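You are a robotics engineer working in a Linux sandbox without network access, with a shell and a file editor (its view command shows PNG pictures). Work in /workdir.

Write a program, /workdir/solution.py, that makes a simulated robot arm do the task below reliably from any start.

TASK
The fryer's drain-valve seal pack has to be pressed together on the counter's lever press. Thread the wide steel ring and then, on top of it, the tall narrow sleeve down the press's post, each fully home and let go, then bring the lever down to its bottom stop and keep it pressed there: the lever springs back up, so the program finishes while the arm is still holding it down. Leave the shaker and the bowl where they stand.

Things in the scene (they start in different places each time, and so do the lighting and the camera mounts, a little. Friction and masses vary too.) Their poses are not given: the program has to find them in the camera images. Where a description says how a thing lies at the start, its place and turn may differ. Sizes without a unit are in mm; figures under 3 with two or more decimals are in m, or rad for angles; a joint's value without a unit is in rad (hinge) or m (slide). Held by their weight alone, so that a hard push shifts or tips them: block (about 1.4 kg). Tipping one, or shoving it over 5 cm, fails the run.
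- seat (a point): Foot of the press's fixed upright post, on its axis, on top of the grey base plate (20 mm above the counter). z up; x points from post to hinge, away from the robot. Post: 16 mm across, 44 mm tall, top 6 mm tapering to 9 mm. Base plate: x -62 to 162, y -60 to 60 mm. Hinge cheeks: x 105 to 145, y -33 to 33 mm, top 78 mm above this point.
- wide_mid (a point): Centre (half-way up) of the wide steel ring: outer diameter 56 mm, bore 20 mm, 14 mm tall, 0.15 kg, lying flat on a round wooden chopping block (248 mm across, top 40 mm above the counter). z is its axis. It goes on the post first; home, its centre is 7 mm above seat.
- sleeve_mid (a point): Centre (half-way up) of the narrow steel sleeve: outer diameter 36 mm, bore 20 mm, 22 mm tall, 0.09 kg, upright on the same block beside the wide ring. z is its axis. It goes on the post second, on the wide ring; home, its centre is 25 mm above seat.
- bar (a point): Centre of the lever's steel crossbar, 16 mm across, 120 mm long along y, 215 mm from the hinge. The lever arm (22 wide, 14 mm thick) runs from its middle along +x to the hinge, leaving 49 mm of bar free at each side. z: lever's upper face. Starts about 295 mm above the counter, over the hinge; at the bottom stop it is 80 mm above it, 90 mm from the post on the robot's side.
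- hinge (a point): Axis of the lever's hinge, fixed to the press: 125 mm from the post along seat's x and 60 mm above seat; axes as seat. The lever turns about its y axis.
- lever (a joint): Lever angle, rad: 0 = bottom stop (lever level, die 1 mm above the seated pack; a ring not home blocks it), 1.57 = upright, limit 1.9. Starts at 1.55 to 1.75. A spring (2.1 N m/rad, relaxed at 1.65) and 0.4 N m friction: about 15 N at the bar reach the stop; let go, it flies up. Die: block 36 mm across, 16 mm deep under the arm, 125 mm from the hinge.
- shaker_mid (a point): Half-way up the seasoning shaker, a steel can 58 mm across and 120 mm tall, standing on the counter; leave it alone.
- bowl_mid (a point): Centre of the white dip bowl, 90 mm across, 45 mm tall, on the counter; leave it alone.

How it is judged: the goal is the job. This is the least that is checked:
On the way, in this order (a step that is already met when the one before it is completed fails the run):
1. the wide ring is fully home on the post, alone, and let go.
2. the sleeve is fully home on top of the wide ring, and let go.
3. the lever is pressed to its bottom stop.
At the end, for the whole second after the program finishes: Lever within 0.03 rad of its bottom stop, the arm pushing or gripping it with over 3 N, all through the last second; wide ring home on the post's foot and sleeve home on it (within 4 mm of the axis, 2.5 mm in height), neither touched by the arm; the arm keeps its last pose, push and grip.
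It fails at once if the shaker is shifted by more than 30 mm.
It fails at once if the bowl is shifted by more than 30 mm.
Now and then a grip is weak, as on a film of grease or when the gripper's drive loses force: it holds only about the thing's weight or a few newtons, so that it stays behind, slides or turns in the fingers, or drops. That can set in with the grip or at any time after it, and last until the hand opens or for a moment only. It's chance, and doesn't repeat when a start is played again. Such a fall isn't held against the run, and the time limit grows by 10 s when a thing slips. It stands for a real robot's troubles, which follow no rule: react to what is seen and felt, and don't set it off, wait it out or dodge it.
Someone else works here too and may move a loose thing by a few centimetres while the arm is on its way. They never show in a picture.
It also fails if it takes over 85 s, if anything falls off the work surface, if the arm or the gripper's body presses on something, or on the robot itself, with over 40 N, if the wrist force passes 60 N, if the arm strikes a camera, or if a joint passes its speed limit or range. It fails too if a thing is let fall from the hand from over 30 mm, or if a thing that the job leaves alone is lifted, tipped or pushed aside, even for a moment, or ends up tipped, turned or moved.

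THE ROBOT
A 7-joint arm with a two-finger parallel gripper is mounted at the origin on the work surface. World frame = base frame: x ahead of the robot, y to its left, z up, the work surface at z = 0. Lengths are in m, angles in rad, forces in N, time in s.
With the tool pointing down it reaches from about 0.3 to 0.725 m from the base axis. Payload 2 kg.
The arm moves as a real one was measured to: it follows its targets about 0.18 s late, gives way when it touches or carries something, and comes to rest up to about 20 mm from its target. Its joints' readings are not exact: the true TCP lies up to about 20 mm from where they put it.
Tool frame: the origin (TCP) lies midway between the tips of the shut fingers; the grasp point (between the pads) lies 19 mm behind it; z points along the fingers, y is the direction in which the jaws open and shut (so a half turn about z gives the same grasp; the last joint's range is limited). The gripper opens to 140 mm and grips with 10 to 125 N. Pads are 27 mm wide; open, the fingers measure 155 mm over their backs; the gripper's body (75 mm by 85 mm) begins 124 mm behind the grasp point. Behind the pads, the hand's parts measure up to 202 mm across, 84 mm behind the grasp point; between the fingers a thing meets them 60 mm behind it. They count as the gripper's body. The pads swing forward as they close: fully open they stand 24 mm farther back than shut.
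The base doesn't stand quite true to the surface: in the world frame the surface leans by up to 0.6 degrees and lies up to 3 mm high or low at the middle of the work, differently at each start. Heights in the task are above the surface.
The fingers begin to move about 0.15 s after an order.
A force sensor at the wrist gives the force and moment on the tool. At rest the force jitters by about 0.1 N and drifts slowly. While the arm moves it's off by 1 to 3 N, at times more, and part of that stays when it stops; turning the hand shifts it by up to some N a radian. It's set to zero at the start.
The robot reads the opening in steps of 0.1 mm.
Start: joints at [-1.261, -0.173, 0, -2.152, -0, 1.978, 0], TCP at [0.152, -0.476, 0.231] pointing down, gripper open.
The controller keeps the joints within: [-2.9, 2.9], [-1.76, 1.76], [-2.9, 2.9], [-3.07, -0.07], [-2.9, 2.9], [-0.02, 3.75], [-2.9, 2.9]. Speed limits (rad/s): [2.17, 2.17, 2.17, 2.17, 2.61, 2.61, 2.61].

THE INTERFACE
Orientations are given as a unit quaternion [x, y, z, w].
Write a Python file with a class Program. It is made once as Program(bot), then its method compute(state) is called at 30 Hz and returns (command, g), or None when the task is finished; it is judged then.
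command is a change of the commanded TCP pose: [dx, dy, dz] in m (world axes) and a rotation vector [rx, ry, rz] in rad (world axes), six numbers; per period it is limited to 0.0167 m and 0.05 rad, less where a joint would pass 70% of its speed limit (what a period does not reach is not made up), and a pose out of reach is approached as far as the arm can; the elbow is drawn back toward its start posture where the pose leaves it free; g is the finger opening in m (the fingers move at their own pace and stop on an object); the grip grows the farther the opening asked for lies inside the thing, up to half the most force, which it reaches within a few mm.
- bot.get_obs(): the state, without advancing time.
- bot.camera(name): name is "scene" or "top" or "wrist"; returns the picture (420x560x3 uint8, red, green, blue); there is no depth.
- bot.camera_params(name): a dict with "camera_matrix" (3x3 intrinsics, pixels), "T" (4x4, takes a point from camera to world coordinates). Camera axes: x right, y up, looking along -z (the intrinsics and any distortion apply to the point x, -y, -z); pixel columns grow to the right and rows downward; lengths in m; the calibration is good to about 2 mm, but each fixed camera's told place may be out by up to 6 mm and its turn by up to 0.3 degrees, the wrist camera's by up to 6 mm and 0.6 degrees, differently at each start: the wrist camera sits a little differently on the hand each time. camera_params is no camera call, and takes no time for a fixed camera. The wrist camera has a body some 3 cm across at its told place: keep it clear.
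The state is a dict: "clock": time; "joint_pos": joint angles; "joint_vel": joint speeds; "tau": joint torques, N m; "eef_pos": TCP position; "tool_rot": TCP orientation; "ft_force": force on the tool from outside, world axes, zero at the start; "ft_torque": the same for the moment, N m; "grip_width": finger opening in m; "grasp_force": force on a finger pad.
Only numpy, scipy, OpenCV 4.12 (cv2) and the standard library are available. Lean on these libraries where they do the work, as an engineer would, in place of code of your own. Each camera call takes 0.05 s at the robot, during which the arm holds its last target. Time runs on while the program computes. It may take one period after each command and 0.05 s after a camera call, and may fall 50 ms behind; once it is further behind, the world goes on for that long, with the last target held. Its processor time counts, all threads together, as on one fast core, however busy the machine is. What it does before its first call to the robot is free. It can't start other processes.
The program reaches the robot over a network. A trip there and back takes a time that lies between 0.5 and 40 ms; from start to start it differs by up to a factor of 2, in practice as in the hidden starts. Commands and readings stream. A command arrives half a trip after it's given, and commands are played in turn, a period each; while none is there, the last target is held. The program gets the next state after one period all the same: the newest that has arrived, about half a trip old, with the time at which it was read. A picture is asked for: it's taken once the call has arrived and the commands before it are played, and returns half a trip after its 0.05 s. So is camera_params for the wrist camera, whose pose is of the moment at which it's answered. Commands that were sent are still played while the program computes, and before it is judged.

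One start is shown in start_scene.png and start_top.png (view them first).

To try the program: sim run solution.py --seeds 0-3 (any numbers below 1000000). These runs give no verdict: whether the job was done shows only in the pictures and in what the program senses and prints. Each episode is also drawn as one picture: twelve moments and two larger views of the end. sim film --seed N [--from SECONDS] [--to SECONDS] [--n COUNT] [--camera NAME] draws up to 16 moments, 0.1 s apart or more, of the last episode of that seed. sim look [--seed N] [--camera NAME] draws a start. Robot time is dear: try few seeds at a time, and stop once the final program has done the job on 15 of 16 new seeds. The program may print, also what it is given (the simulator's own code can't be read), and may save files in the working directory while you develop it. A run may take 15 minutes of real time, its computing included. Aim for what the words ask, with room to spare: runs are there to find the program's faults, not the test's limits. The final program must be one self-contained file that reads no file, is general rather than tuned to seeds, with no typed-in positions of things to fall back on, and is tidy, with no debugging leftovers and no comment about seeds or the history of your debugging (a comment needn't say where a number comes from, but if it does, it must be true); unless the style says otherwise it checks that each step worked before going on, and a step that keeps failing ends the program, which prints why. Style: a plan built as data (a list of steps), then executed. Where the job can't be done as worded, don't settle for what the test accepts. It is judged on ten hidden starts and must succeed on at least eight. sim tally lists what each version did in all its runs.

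```bash
cd /workdir; ls -la; sim --help; nproc; python -c "import cv2, scipy, numpy; print(cv2.__version__, scipy.__version__, numpy.__version__)"
```

View /workdir/start_scene.png

View /workdir/start_top.png

```text
total 676
drwxr-xr-x  3 agent agent   4096 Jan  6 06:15 .
drwxr-xr-x 23 root  root    4096 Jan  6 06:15 ..
drwxr-xr-x  2 agent agent   4096 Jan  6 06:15 pics
-rw-r--r--  1 agent agent 326520 Jan  1  1970 start_scene.png
-rw-r--r--  1 agent agent 348667 Jan  1  1970 start_top.png
usage: sim [-h] {run,look,film,tally} ...

positional arguments:
  {run,look,film,tally}

options:
  -h, --help            show this help message and exit
4
4.12.0 1.16.1 2.3.5
```

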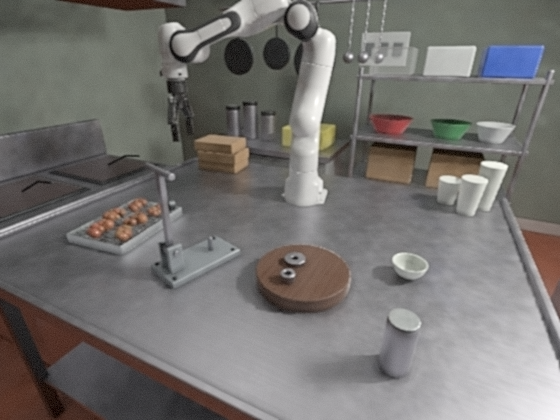

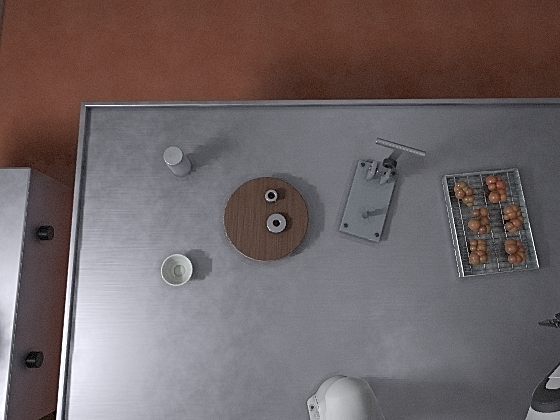

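```bash
cd /workdir; for c in run look film tally; do sim $c --help; done; ls pics; sim tally
```

```text
usage: sim run [-h] [--seeds SEEDS] [--film] program

positional arguments:
  program

options:
  -h, --help     show this help message and exit
  --seeds SEEDS
  --film
usage: sim look [-h] [--seed SEED] [--camera CAMERA]

options:
  -h, --help       show this help message and exit
  --seed SEED
  --camera CAMERA
usage: sim film [-h] [--seed SEED] [--from START] [--to STOP] [--n N]
                [--camera CAMERA]

options:
  -h, --help       show this help message and exit
  --seed SEED
  --from START
  --to STOP
  --n N
  --camera CAMERA
usage: sim tally [-h] [program]

positional arguments:
  program

options:
  -h, --help  show this help message and exit
no runs yet
```

```bash
cd /workdir; for s in 0 1 2 3 4 5; do sim look --seed $s --camera top; done; sim look --seed 0 --camera wrist; sim look --seed 1;  ls pics
```

```text
picture: /workdir/pics/look_1.png
picture: /workdir/pics/look_2.png
picture: /workdir/pics/look_3.png
picture: /workdir/pics/look_4.png
picture: /workdir/pics/look_5.png
picture: /workdir/pics/look_6.png
picture: /workdir/pics/look_7.png
picture: /workdir/pics/look_8.png
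look_1.png
look_2.png
look_3.png
look_4.png
look_5.png
look_6.png
look_7.png
look_8.png
```

```bash
cd /workdir; python -c "
import cv2,numpy as np
im=[cv2.imread(f'pics/look_{i}.png') for i in range(1,9)]
print([i.shape for i in im])
cv2.imwrite('m.png',np.vstack([np.hstack(im[0:3]),np.hstack(im[3:6]),np.hstack(im[6:8]+[im[7]*0])]))"
```

View /workdir/m.png

```text
[(420, 560, 3), (420, 560, 3), (420, 560, 3), (420, 560, 3), (420, 560, 3), (420, 560, 3), (420, 560, 3), (420, 560, 3)]
```

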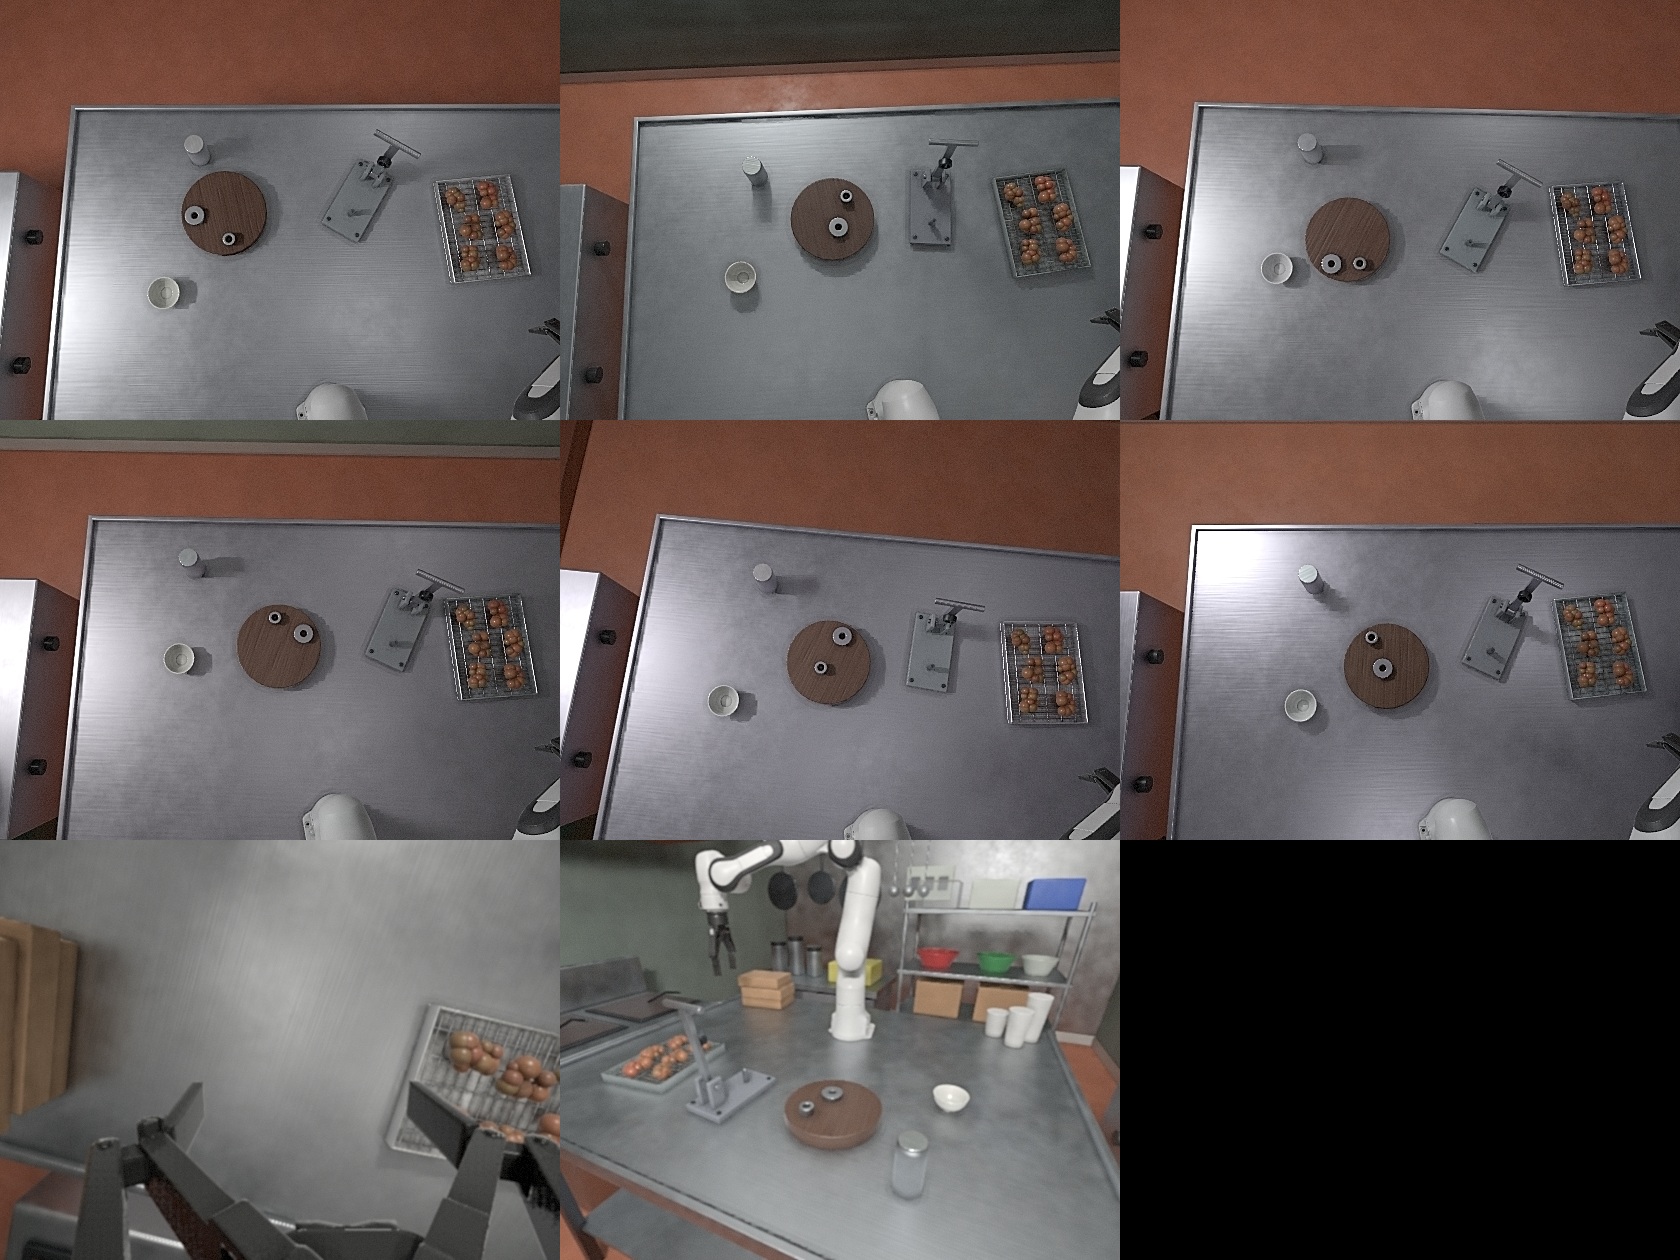

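```bash
cd /workdir; mkdir -p d; cat > probe0.py <<'E'
import numpy as np, pickle, os, glob
np.set_printoptions(precision=4,suppress=True)
class Program:
    def __init__(s,bot):
        s.bot=bot
    def compute(s,st):
        d={'st':st}
        for c in ('top','scene','wrist'):
            d[c]=(s.bot.camera(c),s.bot.camera_params(c))
            print(c,d[c][1])
        print(st)
        n=len(glob.glob('/workdir/d/s0_*.pkl'))
        pickle.dump(d,open(f'/workdir/d/s0_{os.getpid()}_{n}.pkl','wb'))
        return None
E
time sim run probe0.py --seeds 0-1; ls d
```

```text
seed 0: ran (1.51 s)
  peaks (forces smoothed over 0.04 s; joint_speed as a share of its limit): {'wrist_N': 0.08, 'joint_speed': 0.0}
  printed:
    top {'camera_matrix': array([[449.4082,   0.    , 276.4697],
           [  0.    , 449.4082, 208.5659],
           [  0.    ,   0.    ,   1.    ]]), 'T': array([[-0.0073,  0.981 , -0.1937,  0.3071],
           [-1.    , -0.0079, -0.0024,  0.1429],
           [-0.0038,  0.1937,  0.9811,  1.3163],
           [ 0.    ,  0.    ,  0.    ,  1.    ]])}
    scene {'camera_matrix': array([[317.0047,   0.    , 278.058 ],
           [  0.    , 317.0047, 209.41  ],
           [  0.    ,   0.    ,   1.    ]]), 'T': array([[-0.4362, -0.412 ,  0.8   ,  1.1376],
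           [ 0.8998, -0.2129,  0.3809,  0.4564],
           [ 0.0134,  0.8859,  0.4636,  0.5486],
           [ 0.    ,  0.    ,  0.    ,  1.    ]])}
    wrist {'camera_matrix': array([[307.0215,   0.    , 276.565 ],
           [  0.    , 307.0215, 209.6911],
           [  0.    ,   0.    ,   1.    ]]), 'T': array([[ 0.9523, -0.2966, -0.072 ,  0.1108],
           [ 0.3052,  0.9259,  0.2227, -0.4062],
           [ 0.0006, -0.2341,  0.9722,  0.4534],
           [ 0.    ,  0.    ,  0.    ,  1.    ]])}
    {'clock': 0.0, 'joint_pos': array([-1.261 , -0.1677,  0.    , -2.1511, -0.    ,  1.9785,  0.    ]), 'joint_vel': array([-0.0035, -0.0015, -0.0026,  0.0001,  0.0017,  0.0056,  0.0006]), 'tau': array([ -0.0455, -26.3357,  -0.2492,  24.2915,   0.6532,   2.6466,
            -0.0273]), 'eef_pos': array([ 0.1524, -0.476 ,  0.2286]), 'tool_rot': array([ 0.8077, -0.5895, -0.002 , -0.0014]), 'ft_force': array([0., 0., 0.]), 'ft_torque': array([-0.0014, -0.0009, -0.0021]), 'grasp_force': 0.0, 'grip_width': 0.139932}
seed 1: ran (1.53 s)
  peaks (forces smoothed over 0.04 s; joint_speed as a share of its limit): {'wrist_N': 0.07, 'joint_speed': 0.0}
  printed:
    top {'camera_matrix': array([[449.4082,   0.    , 276.4697],
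           [  0.    , 449.4082, 208.5659],
           [  0.    ,   0.    ,   1.    ]]), 'T': array([[-0.0416,  0.9802, -0.1937,  0.3004],
           [-0.9991, -0.0424, -0.0002,  0.1615],
           [-0.0084,  0.1936,  0.9811,  1.3364],
           [ 0.    ,  0.    ,  0.    ,  1.    ]])}
    scene {'camera_matrix': array([[317.0047,   0.    , 278.058 ],
           [  0.    , 317.0047, 209.41  ],
           [  0.    ,   0.    ,   1.    ]]), 'T': array([[-0.397 , -0.3876,  0.832 ,  1.1444],
           [ 0.9178, -0.1784,  0.3548,  0.4383],
           [ 0.011 ,  0.9044,  0.4265,  0.5005],
           [ 0.    ,  0.    ,  0.    ,  1.    ]])}
    wrist {'camera_matrix': array([[307.0215,   0.    , 276.565 ],
           [  0.    , 307.0215, 209.6911],
           [  0.    ,   0.    ,   1.    ]]), 'T': array([[ 0.9523, -0.2966, -0.072 ,  0.1108],
           [ 0.3052,  0.9259,  0.2227, -0.4062],
           [ 0.0006, -0.2341,  0.9722,  0.4534],
           [ 0.    ,  0.    ,  0.    ,  1.    ]])}
    {'clock': 0.0, 'joint_pos': array([-1.261 , -0.1677, -0.    , -2.1511,  0.    ,  1.9785, -0.    ]), 'joint_vel': array([-0.0029, -0.0004,  0.0041,  0.0028,  0.002 ,  0.003 ,  0.0017]), 'tau': array([  0.2081, -26.4251,   0.046 ,  24.2783,   0.6668,   2.64  ,
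            -0.0282]), 'eef_pos': array([ 0.1524, -0.476 ,  0.2286]), 'tool_rot': array([ 0.8077, -0.5895, -0.002 , -0.0014]), 'ft_force': array([0., 0., 0.]), 'ft_torque': array([ 0.0021, -0.0047,  0.0014]), 'grasp_force': 0.0, 'grip_width': 0.139932}
2 run
s0_1312_0.pkl
s0_1313_1.pkl

real	0m3.458s
user	0m0.031s
sys	0m0.012s
```

```bash
cd /workdir; cat > a.py <<'E'
import pickle,glob,numpy as np,cv2
from scipy.spatial.transform import Rotation as R
np.set_printoptions(precision=4,suppress=True)
ims=[]
for f in sorted(glob.glob('d/s0_*')):
    d=pickle.load(open(f,'rb'));st=d['st']
    T=np.eye(4);T[:3,:3]=R.from_quat(st['tool_rot']).as_matrix();T[:3,3]=st['eef_pos']
    print(T);print(np.linalg.inv(T)@d['wrist'][1]['T'])
    ims.append(np.hstack([cv2.resize(d['top'][0][110:290,160:440],None,fx=3,fy=3,interpolation=cv2.INTER_CUBIC),cv2.resize(d['wrist'][0],(720,540))]))
    P=d['top'][1];K=P['camera_matrix'];Tc=P['T']
    for uv in [(224,213),(352,213),(833-560,218),(932-560,225)]:
        r=Tc[:3,:3]@np.array([(uv[0]-K[0,2])/K[0,0],-(uv[1]-K[1,2])/K[1,1],-1]);print(uv,Tc[:3,3]+r*(0.03-Tc[2,3])/r[2])
cv2.imwrite('m.png',np.vstack(ims)[:,:,::-1])
E
python a.py
```

View /workdir/m.png

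```text
[[ 0.3049 -0.9524 -0.0015  0.1524]
 [-0.9524 -0.3049  0.0047 -0.476 ]
 [-0.0049  0.     -1.      0.2286]
 [ 0.      0.      0.      1.    ]]
[[-0.0004 -0.9711 -0.2389 -0.0802]
 [-1.      0.0002  0.0007  0.0183]
 [-0.0006  0.2389 -0.9711 -0.2244]
 [ 0.      0.      0.      1.    ]]
(224, 213) [0.5491 0.2989 0.03  ]
(352, 213) [ 0.5461 -0.0737  0.03  ]
(273, 218) [0.5332 0.1563 0.03  ]
(372, 225) [ 0.5103 -0.1301  0.03  ]
[[ 0.3049 -0.9524 -0.0015  0.1524]
 [-0.9524 -0.3049  0.0047 -0.476 ]
 [-0.0049 -0.     -1.      0.2286]
 [ 0.      0.      0.      1.    ]]
[[-0.0004 -0.9711 -0.2389 -0.0802]
 [-1.      0.0002  0.0007  0.0183]
 [-0.0006  0.2389 -0.9711 -0.2244]
 [ 0.      0.      0.      1.    ]]
(224, 213) [0.5518 0.3175 0.03  ]
(352, 213) [ 0.5354 -0.0606  0.03  ]
(273, 218) [0.5305 0.1731 0.03  ]
(372, 225) [ 0.4971 -0.1165  0.03  ]
```

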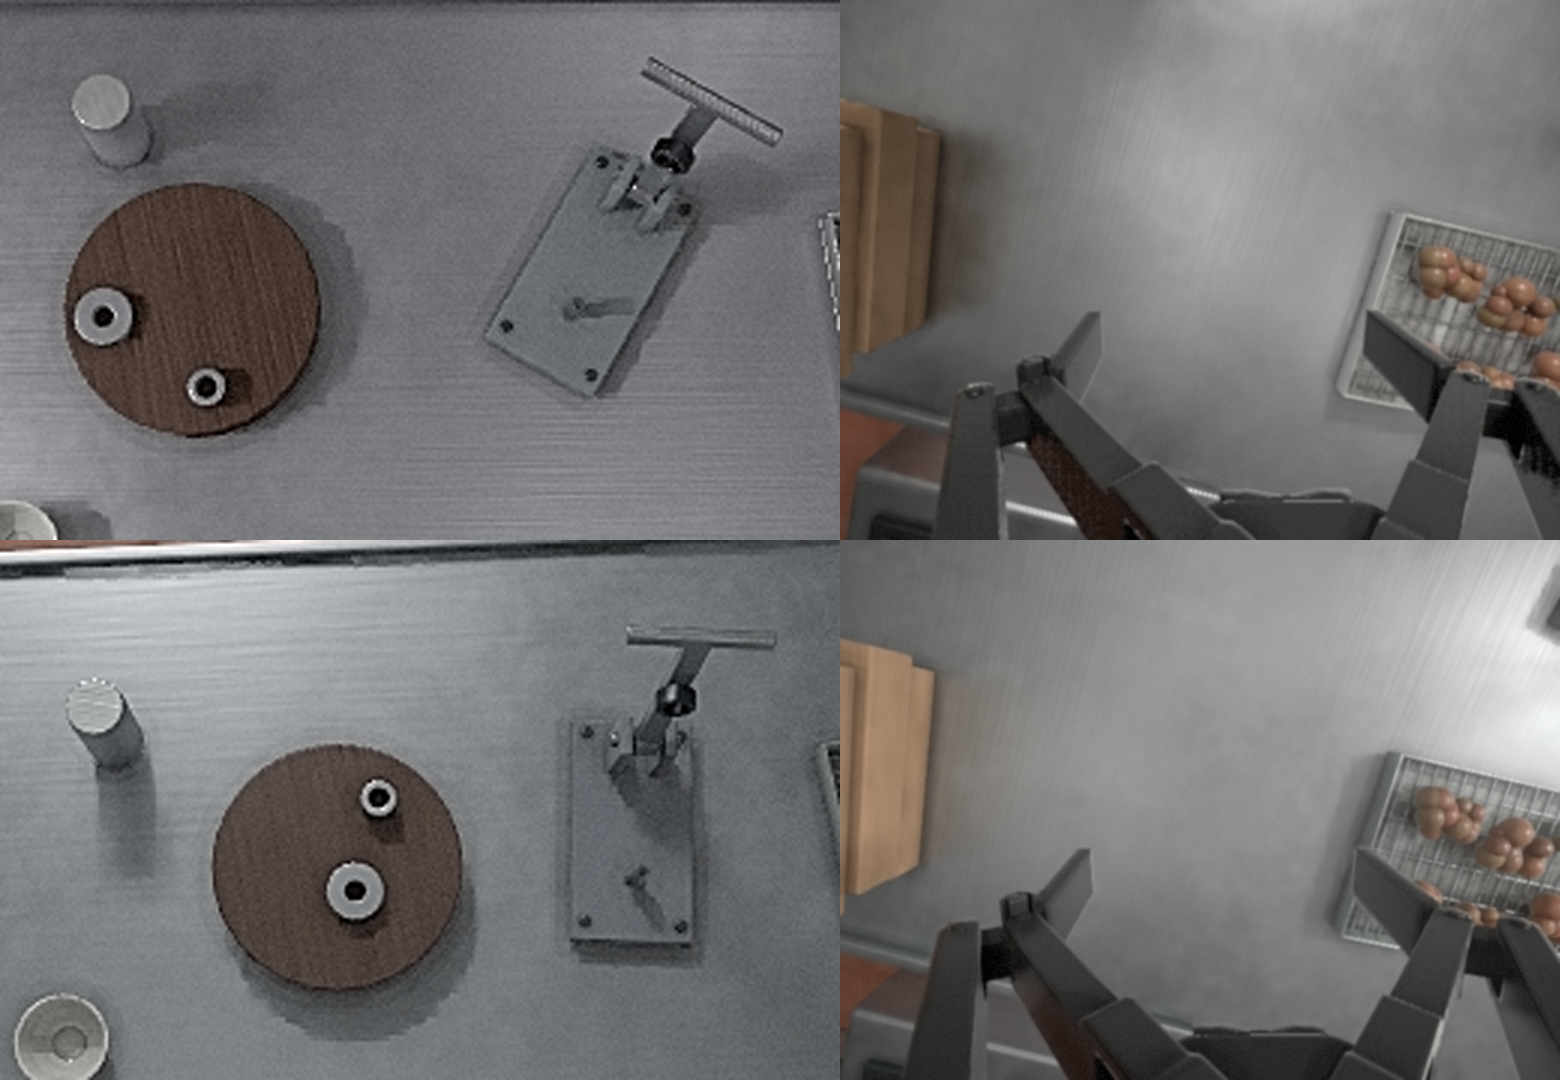

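```bash
cd /workdir; cat > probe1.py <<'E'
import numpy as np, pickle, os, glob
from scipy.spatial.transform import Rotation as R
np.set_printoptions(precision=4,suppress=True)
def down(yaw,tilt=0): return R.from_euler('z',yaw)*R.from_euler('y',-tilt)*R.from_euler('x',np.pi)
class Program:
    def __init__(s,bot):
        s.bot=bot; s.gen=s.run(); s.log=[]; s.shots=[]; s.g=0.14
        s.p=None
    def compute(s,st):
        s.st=st
        if s.p is None: s.p=np.array(st['eef_pos']); s.r=R.from_quat(st['tool_rot'])
        try: p,r=next(s.gen)
        except StopIteration:
            pickle.dump((s.log,s.shots),open('/workdir/d/p1.pkl','wb')); return None
        c=np.r_[p-s.p,(r*s.r.inv()).as_rotvec()]; s.p,s.r=p,r
        s.log.append((st,p,r.as_quat(),s.g))
        return c,s.g
    def move(s,p,r,T):
        p0,r0=s.p,s.r; p=np.array(p); w=(r*r0.inv()).as_rotvec(); n=int(T*30)
        for i in range(1,n+1):
            u=i/n; u=u*u*(3-2*u)
            yield p0+u*(p-p0),R.from_rotvec(u*w)*r0
    def wait(s,T):
        for i in range(int(T*30)): yield s.p,s.r
    def shot(s,n):
        s.shots.append((n,s.st,s.bot.camera('wrist'),s.bot.camera_params('wrist')))
        print(n,s.st['clock'],s.st['eef_pos']-s.p,(R.from_quat(s.st['tool_rot'])*s.r.inv()).as_rotvec(),s.st['ft_force'],s.st['joint_pos'])
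    def run(s):
        seat=np.array([0.545,-0.073,0.02]); yaw=-0.49
        yield from s.move([0.42,-0.12,0.25],down(yaw),2); yield from s.wait(.7); s.shot('far')
        s.g=0.056
        yield from s.move(seat+[0,0,0.13],down(yaw),1.2); yield from s.wait(.7); s.shot('p130')
        yield from s.move(seat+[0,0,0.07],down(yaw),0.8); yield from s.wait(.7); s.shot('p70')
        for d in ([.002,0,0],[.002,0,0],[0,.002,0],[0,.002,0],[-.004,-.004,0]):
            yield from s.move(s.p+d,s.r,0.1); yield from s.wait(.6); s.shot('step')
        s.g=0.09
        yield from s.move([0.54,0.3,0.16],down(0.4),2); yield from s.wait(.7); s.shot('b160')
        yield from s.move([0.545,0.385,0.1],down(0.4),1); yield from s.wait(.7); s.shot('b100')
        s.g=0
        yield from s.move([0.56,0.29,0.08],down(0.4),1); yield from s.wait(.7); s.shot('shut')
        f0=s.st['ft_force'][2]
        while s.st['ft_force'][2]-f0<15 and s.p[2]>-0.01: yield s.p-[0,0,0.02/30],s.r
        yield from s.wait(.7); s.shot('touch')
        yield from s.move(s.p+[0,0,.04],s.r,1);yield from s.wait(.5)
E
time sim run probe1.py --seeds 0
cat > a.py <<'E'
import pickle,numpy as np,cv2
log,shots=pickle.load(open('d/p1.pkl','rb'))
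im=[s[2] for s in shots if s[0]!='step']
cv2.imwrite('m.png',cv2.resize(np.vstack([np.hstack(im[0:3]),np.hstack(im[3:6])])[:,:,::-1],None,fx=1.15,fy=1.15))
np.set_printoptions(precision=1,suppress=True,linewidth=200)
for st,p,q,g in log[::5]: print('%.2f'%st['clock'],p*1e3,(st['eef_pos']-p)*1e3,st['ft_force'],'%.1f'%(st['grip_width']*1e3))
E
python a.py
```

View /workdir/m.png

```text
seed 0: ran (22.95 s)
  peaks (forces smoothed over 0.04 s; joint_speed as a share of its limit): {'wrist_N': 17.9, 'joint_speed': 0.26}
  printed:
    far 2.6917 [-0.0014  0.0003 -0.0033] [ 0.0025 -0.0147  0.0132] [-0.5282 -0.0538 -0.4019] [-0.5996 -0.4122  0.2792 -2.3292  0.1267  1.9416  0.0895]
    p130 4.675 [-0.0064  0.0019 -0.0027] [0.0121 0.0063 0.0125] [-0.5899 -0.0481 -0.3411] [-0.3624  0.037   0.227  -2.1299  0.0033  2.158   0.3401]
    p70 6.25 [-0.0029  0.0013 -0.0014] [0.0127 0.0131 0.0135] [-0.4328  0.0881 -0.2389] [-0.2687  0.132   0.134  -2.1708 -0.0091  2.2868  0.3467]
    step 7.0333 [-0.0047  0.0007 -0.0016] [0.009  0.0129 0.014 ] [-0.4164  0.0327 -0.179 ] [-0.2405  0.132   0.106  -2.1708 -0.0091  2.288   0.3467]
    step 7.8167 [-0.0064  0.0002 -0.0017] [0.0061 0.0125 0.0144] [-0.2394  0.3978 -0.3379] [-0.2187  0.132   0.0845 -2.1708 -0.0091  2.289   0.3467]
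    step 8.6 [-0.0063 -0.0004 -0.0017] [0.0041 0.0129 0.0166] [-0.4386 -0.1229 -0.0012] [-0.2     0.132   0.0691 -2.1708 -0.0091  2.2891  0.3481]
    step 9.375 [-0.0061 -0.0008 -0.0018] [0.0025 0.0132 0.0172] [-0.5204 -0.1358  0.0498] [-0.1848  0.132   0.0574 -2.1708 -0.0091  2.2891  0.351 ]
    step 10.1583 [-0.0027 -0.0014 -0.0018] [0.0009 0.0135 0.0095] [-0.3948  0.1332  0.1299] [-0.1797  0.132   0.0445 -2.1708 -0.0091  2.2891  0.351 ]
    b160 12.9417 [ 0.0004  0.0009 -0.0033] [ 0.0127 -0.0176 -0.0167] [-0.5291 -0.3343 -0.1094] [ 0.3111  0.221   0.2099 -1.8718 -0.0506  2.1092  0.1577]
    b100 14.7167 [-0.0059 -0.0045 -0.0022] [-0.0009  0.0095  0.0135] [-0.781  -0.5329 -0.2386] [ 0.5035  0.4322  0.1252 -1.7081 -0.0561  2.1282  0.234 ]
    shut 16.5 [ 0.0039 -0.0017 -0.005 ] [-0.0184  0.007  -0.0116] [-0.6336 -0.1795 -0.1789] [ 0.4451  0.3858  0.0367 -1.8379 -0.0334  2.2085  0.1109]
    touch 20.05 [-0.0012 -0.0034  0.0252] [-0.0143  0.0049 -0.0115] [-5.2585 -3.2172 16.8923] [ 0.4575  0.4033  0.0227 -1.883  -0.0253  2.275   0.1064]
seed 0 drawn, picture: /workdir/pics/film_3_0.png
1 run
0.00 [ 152.6 -475.7  228.6] [-0.2 -0.3 -0. ] [0. 0. 0.] 139.9
0.16 [ 159.8 -466.   229.2] [ -7.5 -10.   -0.6] [-0.1  0.1 -0.1] 139.9
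0.33 [ 176.  -444.4  230.5] [-21.9 -30.6  -2.2] [-1.1 -0.7  0.6] 139.9
0.49 [ 199.3 -413.5  232.4] [-32.5 -51.5  -6.2] [-0.6 -0.6  0. ] 139.9
0.66 [ 227.8 -375.7  234.7] [-36.9 -65.9  -8.1] [-1.  -0.3 -0.2] 139.9
0.82 [ 259.6 -333.4  237.2] [-37.3 -74.   -7.3] [-1.5 -1.   0.1] 139.9
0.99 [ 292.9 -289.1  239.8] [-37.4 -75.4  -5.9] [-0.4  0.3 -0.8] 139.9
1.16 [ 325.8 -245.3  242.5] [-36.7 -72.7  -4.9] [ 0.2  0.3 -0.1] 139.9
1.32 [ 356.5 -204.5  244.9] [-34.6 -67.1  -4.3] [-1.4  0.3 -0.5] 139.9
1.49 [ 383.1 -169.1  247.1] [-30.5 -58.7  -4.2] [0.7 0.9 0.5] 139.9
1.66 [ 403.7 -141.6  248.7] [-27.7 -45.8  -6.8] [0.5 0.4 0. ] 139.9
1.82 [ 416.6 -124.5  249.7] [-22.8 -31.2  -5.7] [-0.2  0.9 -0.1] 139.9
1.99 [ 420. -120.  250.] [-11.8 -13.9  -2.7] [0.1 1.2 0. ] 139.9
2.16 [ 420. -120.  250.] [-3.7 -2.7 -2.4] [-0.4  0.8 -0.6] 139.9
2.33 [ 420. -120.  250.] [-1.5 -0.  -3.4] [-0.5  0.3 -0.2] 139.9
2.49 [ 420. -120.  250.] [-1.3  0.1 -3.6] [-0.8 -0.2 -0.5] 139.9
2.66 [ 420. -120.  250.] [-1.4  0.2 -3.4] [-0.4 -0.1 -0.3] 139.9
2.91 [ 426.6 -117.5  244.7] [-8.  -1.5  2.1] [-0.4 -0.3 -0.2] 139.9
3.08 [ 443.6 -111.1  231.1] [-24.5  -6.2  14.4] [-0.4  0.   0.1] 109.3
3.24 [ 467.  -102.3  212.4] [-40.3  -9.4  25.9] [-0.8 -0.5  0.6] 67.6
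3.41 [492.9 -92.6 191.7] [-47.2 -12.2  31.4] [-1.8 -0.4  0.6] 56.0
3.58 [517.1 -83.5 172.3] [-47.5 -12.6  30.2] [-0.3 -0.6 -0.3] 56.0
3.74 [535.7 -76.5 157.4] [-41.3 -10.1  23.7] [-0.6 -0.3 -0.5] 56.0
3.91 [544.7 -73.1 150.2] [-28.8  -5.1  12.4] [ 0.5  0.2 -0.9] 56.0
4.08 [545. -73. 150.] [-14.4   1.2  -0.1] [ 0.5 -0.1 -0.2] 56.0
4.24 [545. -73. 150.] [-8.8  3.4 -4.3] [ 0.  -0.  -0.2] 56.0
4.41 [545. -73. 150.] [-7.   2.3 -3.2] [-0.7  0.2 -0.4] 56.0
4.58 [545. -73. 150.] [-6.4  1.9 -2.6] [-0.5 -0.  -0.3] 56.0
4.82 [545.  -73.  147.4] [-6.4  1.9 -0.1] [-0.6 -0.1 -0.3] 56.0
4.98 [545.  -73.  134.4] [-6.4  1.9 12.7] [-0.5 -0.  -0. ] 56.0
5.15 [545.  -73.  116.3] [-5.1  1.9 27.4] [-1.6 -0.4  0.1] 56.0
5.32 [545.  -73.   99.4] [-2.8  1.5 29.8] [ 0.1 -0.1 -0.7] 56.0
5.48 [545.  -73.   90.3] [-2.7  1.5 18.4] [-0.8 -0.6 -0.4] 56.0
5.65 [545. -73.  90.] [-3.1  1.7  3.2] [-1.   0.  -0.5] 56.0
5.82 [545. -73.  90.] [-3.1  1.8 -1.3] [-0.3  0.1 -0.5] 56.0
5.98 [545. -73.  90.] [-2.9  1.6 -1.3] [-0.4  0.1  0. ] 56.0
6.15 [545. -73.  90.] [-2.9  1.5 -1.4] [-0.3  0.2 -0.2] 56.0
6.40 [547. -73.  90.] [-4.9  1.1 -1.5] [-0.3  0.1 -0.3] 56.0
6.57 [547. -73.  90.] [-4.8  1.1 -1.5] [-0.5 -0.1 -0.3] 56.0
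6.73 [547. -73.  90.] [-4.6  1.  -1.5] [-0.3  0.2 -0.2] 56.0
6.90 [547. -73.  90.] [-4.6  0.8 -1.6] [-0.6  0.2  0. ] 56.0
7.15 [548.5 -73.   90. ] [-6.2  0.5 -1.6] [-0.6  0.3 -0.1] 56.0
7.32 [549. -73.  90.] [-6.6  0.5 -1.6] [-0.4  0.2 -0.2] 56.0
7.48 [549. -73.  90.] [-6.4  0.5 -1.6] [-0.4  0.2 -0.3] 56.0
7.65 [549. -73.  90.] [-6.4  0.4 -1.6] [-0.4  0.1 -0.3] 56.0
7.82 [549.  -72.5  90. ] [-6.4 -0.3 -1.7] [-0.2  0.4 -0.3] 56.0
8.07 [549. -71.  90.] [-6.4 -1.8 -1.7] [-0.3  0.2 -0.3] 56.0
8.23 [549. -71.  90.] [-6.3 -0.5 -1.7] [-0.5  0.2  0.1] 56.0
8.40 [549. -71.  90.] [-6.2 -0.  -1.7] [-0.5 -0.1  0.1] 56.0
8.57 [549. -71.  90.] [-6.2 -0.3 -1.7] [-0.4 -0.  -0. ] 56.0
8.81 [549. -69.  90.] [-6.3 -2.6 -1.8] [-0.5 -0.1 -0.1] 56.0
8.97 [549. -69.  90.] [-6.1 -1.3 -1.8] [-0.6 -0.5  0.2] 56.0
9.14 [549. -69.  90.] [-6.  -0.5 -1.8] [-0.7 -0.1  0. ] 56.0
9.31 [549. -69.  90.] [-6.  -0.7 -1.8] [-0.7 -0.4 -0.1] 56.0
9.56 [545. -73.  90.] [-2.1  3.  -1.8] [-0.5 -0.  -0.1] 56.0
9.72 [545. -73.  90.] [-2.4  1.  -1.8] [-0.6 -0.3 -0.6] 56.0
9.89 [545. -73.  90.] [-2.7 -1.4 -1.8] [-0.7 -0.3 -0. ] 56.0
10.06 [545. -73.  90.] [-2.7 -1.6 -1.8] [-0.3  0.1  0.2] 56.0
10.31 [545.  -70.3  90.5] [-2.6 -4.  -2.3] [-0.4 -0.2  0. ] 56.0
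10.47 [544.8 -54.9  93.4] [ -2.3 -18.6  -5.2] [-0.2 -0.4  0.3] 70.1
10.64 [544.4 -28.1  98.4] [ -0.9 -37.4 -10.3] [ 0.  -2.3 -0.1] 90.0
10.81 [543.9   7.6 105.1] [  2.5 -50.8 -15.4] [-1.1 -2.2 -0.2] 90.0
10.97 [543.4  49.4 113. ] [  7.  -57.2 -18. ] [-0.2 -1.2 -0.1] 90.0
11.14 [542.7  94.9 121.5] [  9.4 -60.  -19.4] [-1.5 -0.3  0.2] 90.0
11.31 [542.1 141.4 130.2] [  6.2 -60.5 -20.6] [-0.9 -1.6  0.2] 90.0
11.47 [541.5 186.3 138.7] [  2.9 -58.2 -19.1] [-0.2 -0.4 -2.9] 90.0
11.64 [541.  227.1 146.3] [ -1.  -54.2 -13.8] [-0.5 -1.1  2.1] 90.0
11.81 [540.5 261.2 152.7] [ -3.7 -46.8  -9. ] [-1.6 -0.6  0.6] 90.0
11.97 [540.2 286.  157.4] [ -4.7 -35.4  -6.7] [-0.3 -0.7 -0.3] 90.0
12.14 [540.  298.8 159.8] [ -4.6 -19.9  -5.1] [-0.1 -0.1 -0.6] 90.0
12.31 [540. 300. 160.] [-3.9 -2.6 -3.1] [-0.5  0.3 -0. ] 90.0
12.47 [540. 300. 160.] [-2.9  4.4 -2.9] [-0.9  0.3  0.1] 90.0
12.64 [540. 300. 160.] [-1.1  2.9 -3.2] [-0.7 -0.1 -0.1] 90.0
12.81 [540. 300. 160.] [ 0.1  1.2 -3.3] [-0.4  0.1 -0.2] 90.0
13.05 [540.1 301.1 159.2] [ 0.4 -0.3 -2.6] [-0.5 -0.4 -0. ] 90.0
13.22 [540.7 311.7 151.7] [ -0.2 -10.9   4.7] [-0.5 -0.6  0.2] 90.0
13.38 [541.8 329.9 138.9] [ -2.5 -25.1  15.2] [-0.5 -1.   0. ] 90.0
13.55 [543.  350.9 124. ] [ -7.3 -33.3  21.4] [-0.9 -0.2  0.3] 90.0
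13.72 [544.1 370.1 110.5] [-12.7 -33.1  21.1] [-1.2  0.2 -0.5] 90.0
13.88 [544.9 382.6 101.7] [-14.4 -24.4  14.7] [-1.6 -0.7 -0.5] 90.0
14.05 [545. 385. 100.] [-13.7 -10.5   3.4] [-1.1  0.7 -0.4] 90.0
14.22 [545. 385. 100.] [-11.8  -3.1  -3.2] [-0.6 -0.  -0.6] 90.0
14.38 [545. 385. 100.] [-8.6 -3.2 -3.2] [-0.7 -0.9 -0. ] 90.0
14.55 [545. 385. 100.] [-6.4 -4.  -2.2] [-0.7 -0.5 -0.1] 90.0
14.72 [545.  384.7  99.9] [-5.9 -4.2 -2.1] [-0.8 -0.5 -0.2] 90.0
14.97 [546.6 375.1  97.9] [-7.2  4.9 -0.3] [-0.9 -0.2 -0.1] 90.0
15.13 [549.6 356.   93.9] [-7.7 20.3  3.5] [-2.2  0.5 -0.3] 51.1
15.30 [553.2 332.8  89. ] [-4.5 31.4  5.8] [-1.2  0.1  0. ] 9.4
15.47 [556.8 310.5  84.3] [-0.4 34.   2.1] [-0.9  0.2 -0.3] 0.0
15.63 [559.3 294.6  81. ] [ 3.  25.7 -2.1] [ 0.  -0.8 -0.4] 0.0
15.80 [560. 290.  80.] [ 5.6  9.5 -4.7] [-0.3 -0.5 -0.3] 0.0
15.97 [560. 290.  80.] [ 5.7 -0.9 -5.6] [-0.4 -0.6 -0.5] 0.0
16.13 [560. 290.  80.] [ 4.4 -1.9 -5.1] [-0.7 -0.3 -0.2] 0.0
16.30 [560. 290.  80.] [ 4.  -1.8 -4.9] [-0.6 -0.4 -0.2] 0.0
16.47 [560. 290.  80.] [ 3.9 -1.7 -5. ] [-0.8 -0.2 -0.1] 0.0
16.72 [560.  290.   76.7] [ 3.8 -1.6 -1.8] [-0.8  0.1 -0. ] 0.0
16.88 [560.  290.   73.3] [ 3.5 -1.5  0.5] [-0.2 -0.4  0.1] 0.0
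17.05 [560. 290.  70.] [ 2.6 -1.8  1.6] [-0.4 -0.6  0.3] 0.0
17.22 [560.  290.   66.7] [ 1.6 -2.1  2.6] [-0.6 -0.4 -0.3] 0.0
17.38 [560.  290.   63.3] [ 0.7 -2.5  3.7] [-0.6 -0.7 -0.3] 0.0
17.55 [560. 290.  60.] [-0.1 -2.9  4.9] [-0.7 -0.4 -0.7] 0.0
17.72 [560.  290.   56.7] [-0.8 -3.3  6. ] [-1.4  0.  -0.3] 0.0
17.88 [560.  290.   53.3] [-1.1 -3.4  6.3] [-0.6  0.  -0.2] 0.0
18.05 [560. 290.  50.] [-1.2 -3.4  6.2] [-0.5 -0.3  0.2] 0.0
18.22 [560.  290.   46.7] [-1.1 -3.4  6. ] [-1.  -0.8 -0.2] 0.0
18.38 [560.  290.   43.3] [-1.1 -3.4  7. ] [-2.4 -1.6  4.7] 0.0
18.55 [560. 290.  40.] [-1.1 -3.4 10.3] [-2.4 -1.6  5.3] 0.0
18.72 [560.  290.   36.7] [-1.2 -3.4 13.5] [-2.5 -1.7  6.7] 0.0
18.88 [560.  290.   33.3] [-1.2 -3.4 16.8] [-3. -2.  9.] 0.0
19.05 [560. 290.  30.] [-1.2 -3.4 20.1] [-3.5 -2.5 11.2] 0.0
19.22 [560.  290.   26.7] [-1.2 -3.4 23.3] [-4.2 -2.6 13.4] 0.0
19.38 [560.  290.   24.7] [-1.2 -3.4 25.2] [-5.  -2.9 15.7] 0.0
19.55 [560.  290.   24.7] [-1.2 -3.4 25.2] [-5.2 -3.2 16.5] 0.0
19.72 [560.  290.   24.7] [-1.2 -3.4 25.2] [-5.2 -3.1 16.9] 0.0
19.88 [560.  290.   24.7] [-1.2 -3.4 25.2] [-5.2 -3.1 16.9] 0.0
20.05 [560.  290.   24.8] [-1.2 -3.4 25.1] [-5.3 -3.2 16.9] 0.0
20.30 [560.  290.   28.8] [-1.2 -3.4 21. ] [-5.2 -3.2 17.2] 0.0
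20.47 [560.  290.   36.9] [-1.2 -3.4 13.1] [-4.7 -3.  14.5] 0.0
20.63 [560.  290.   46.7] [-1.1 -3.4  3.5] [-3.7 -2.5 10. ] 0.0
20.80 [560. 290.  56.] [-1.1 -3.3 -5.7] [-2.8 -1.9  5.1] 0.0
20.97 [560.  290.   62.7] [ -1.   -3.3 -12.2] [-0.6 -0.8  0. ] 0.0
21.13 [560.  290.   64.7] [ -0.3  -3.  -12.5] [-0.5 -0.1 -0.2] 0.0
21.30 [560.  290.   64.7] [ 1.2 -2.2 -8.7] [-0.9  0.3 -0.2] 0.0
21.47 [560.  290.   64.7] [ 1.8 -1.8 -7. ] [-0.7 -0.2 -0.1] 0.0

real	0m19.034s
user	0m0.026s
sys	0m0.004s
```

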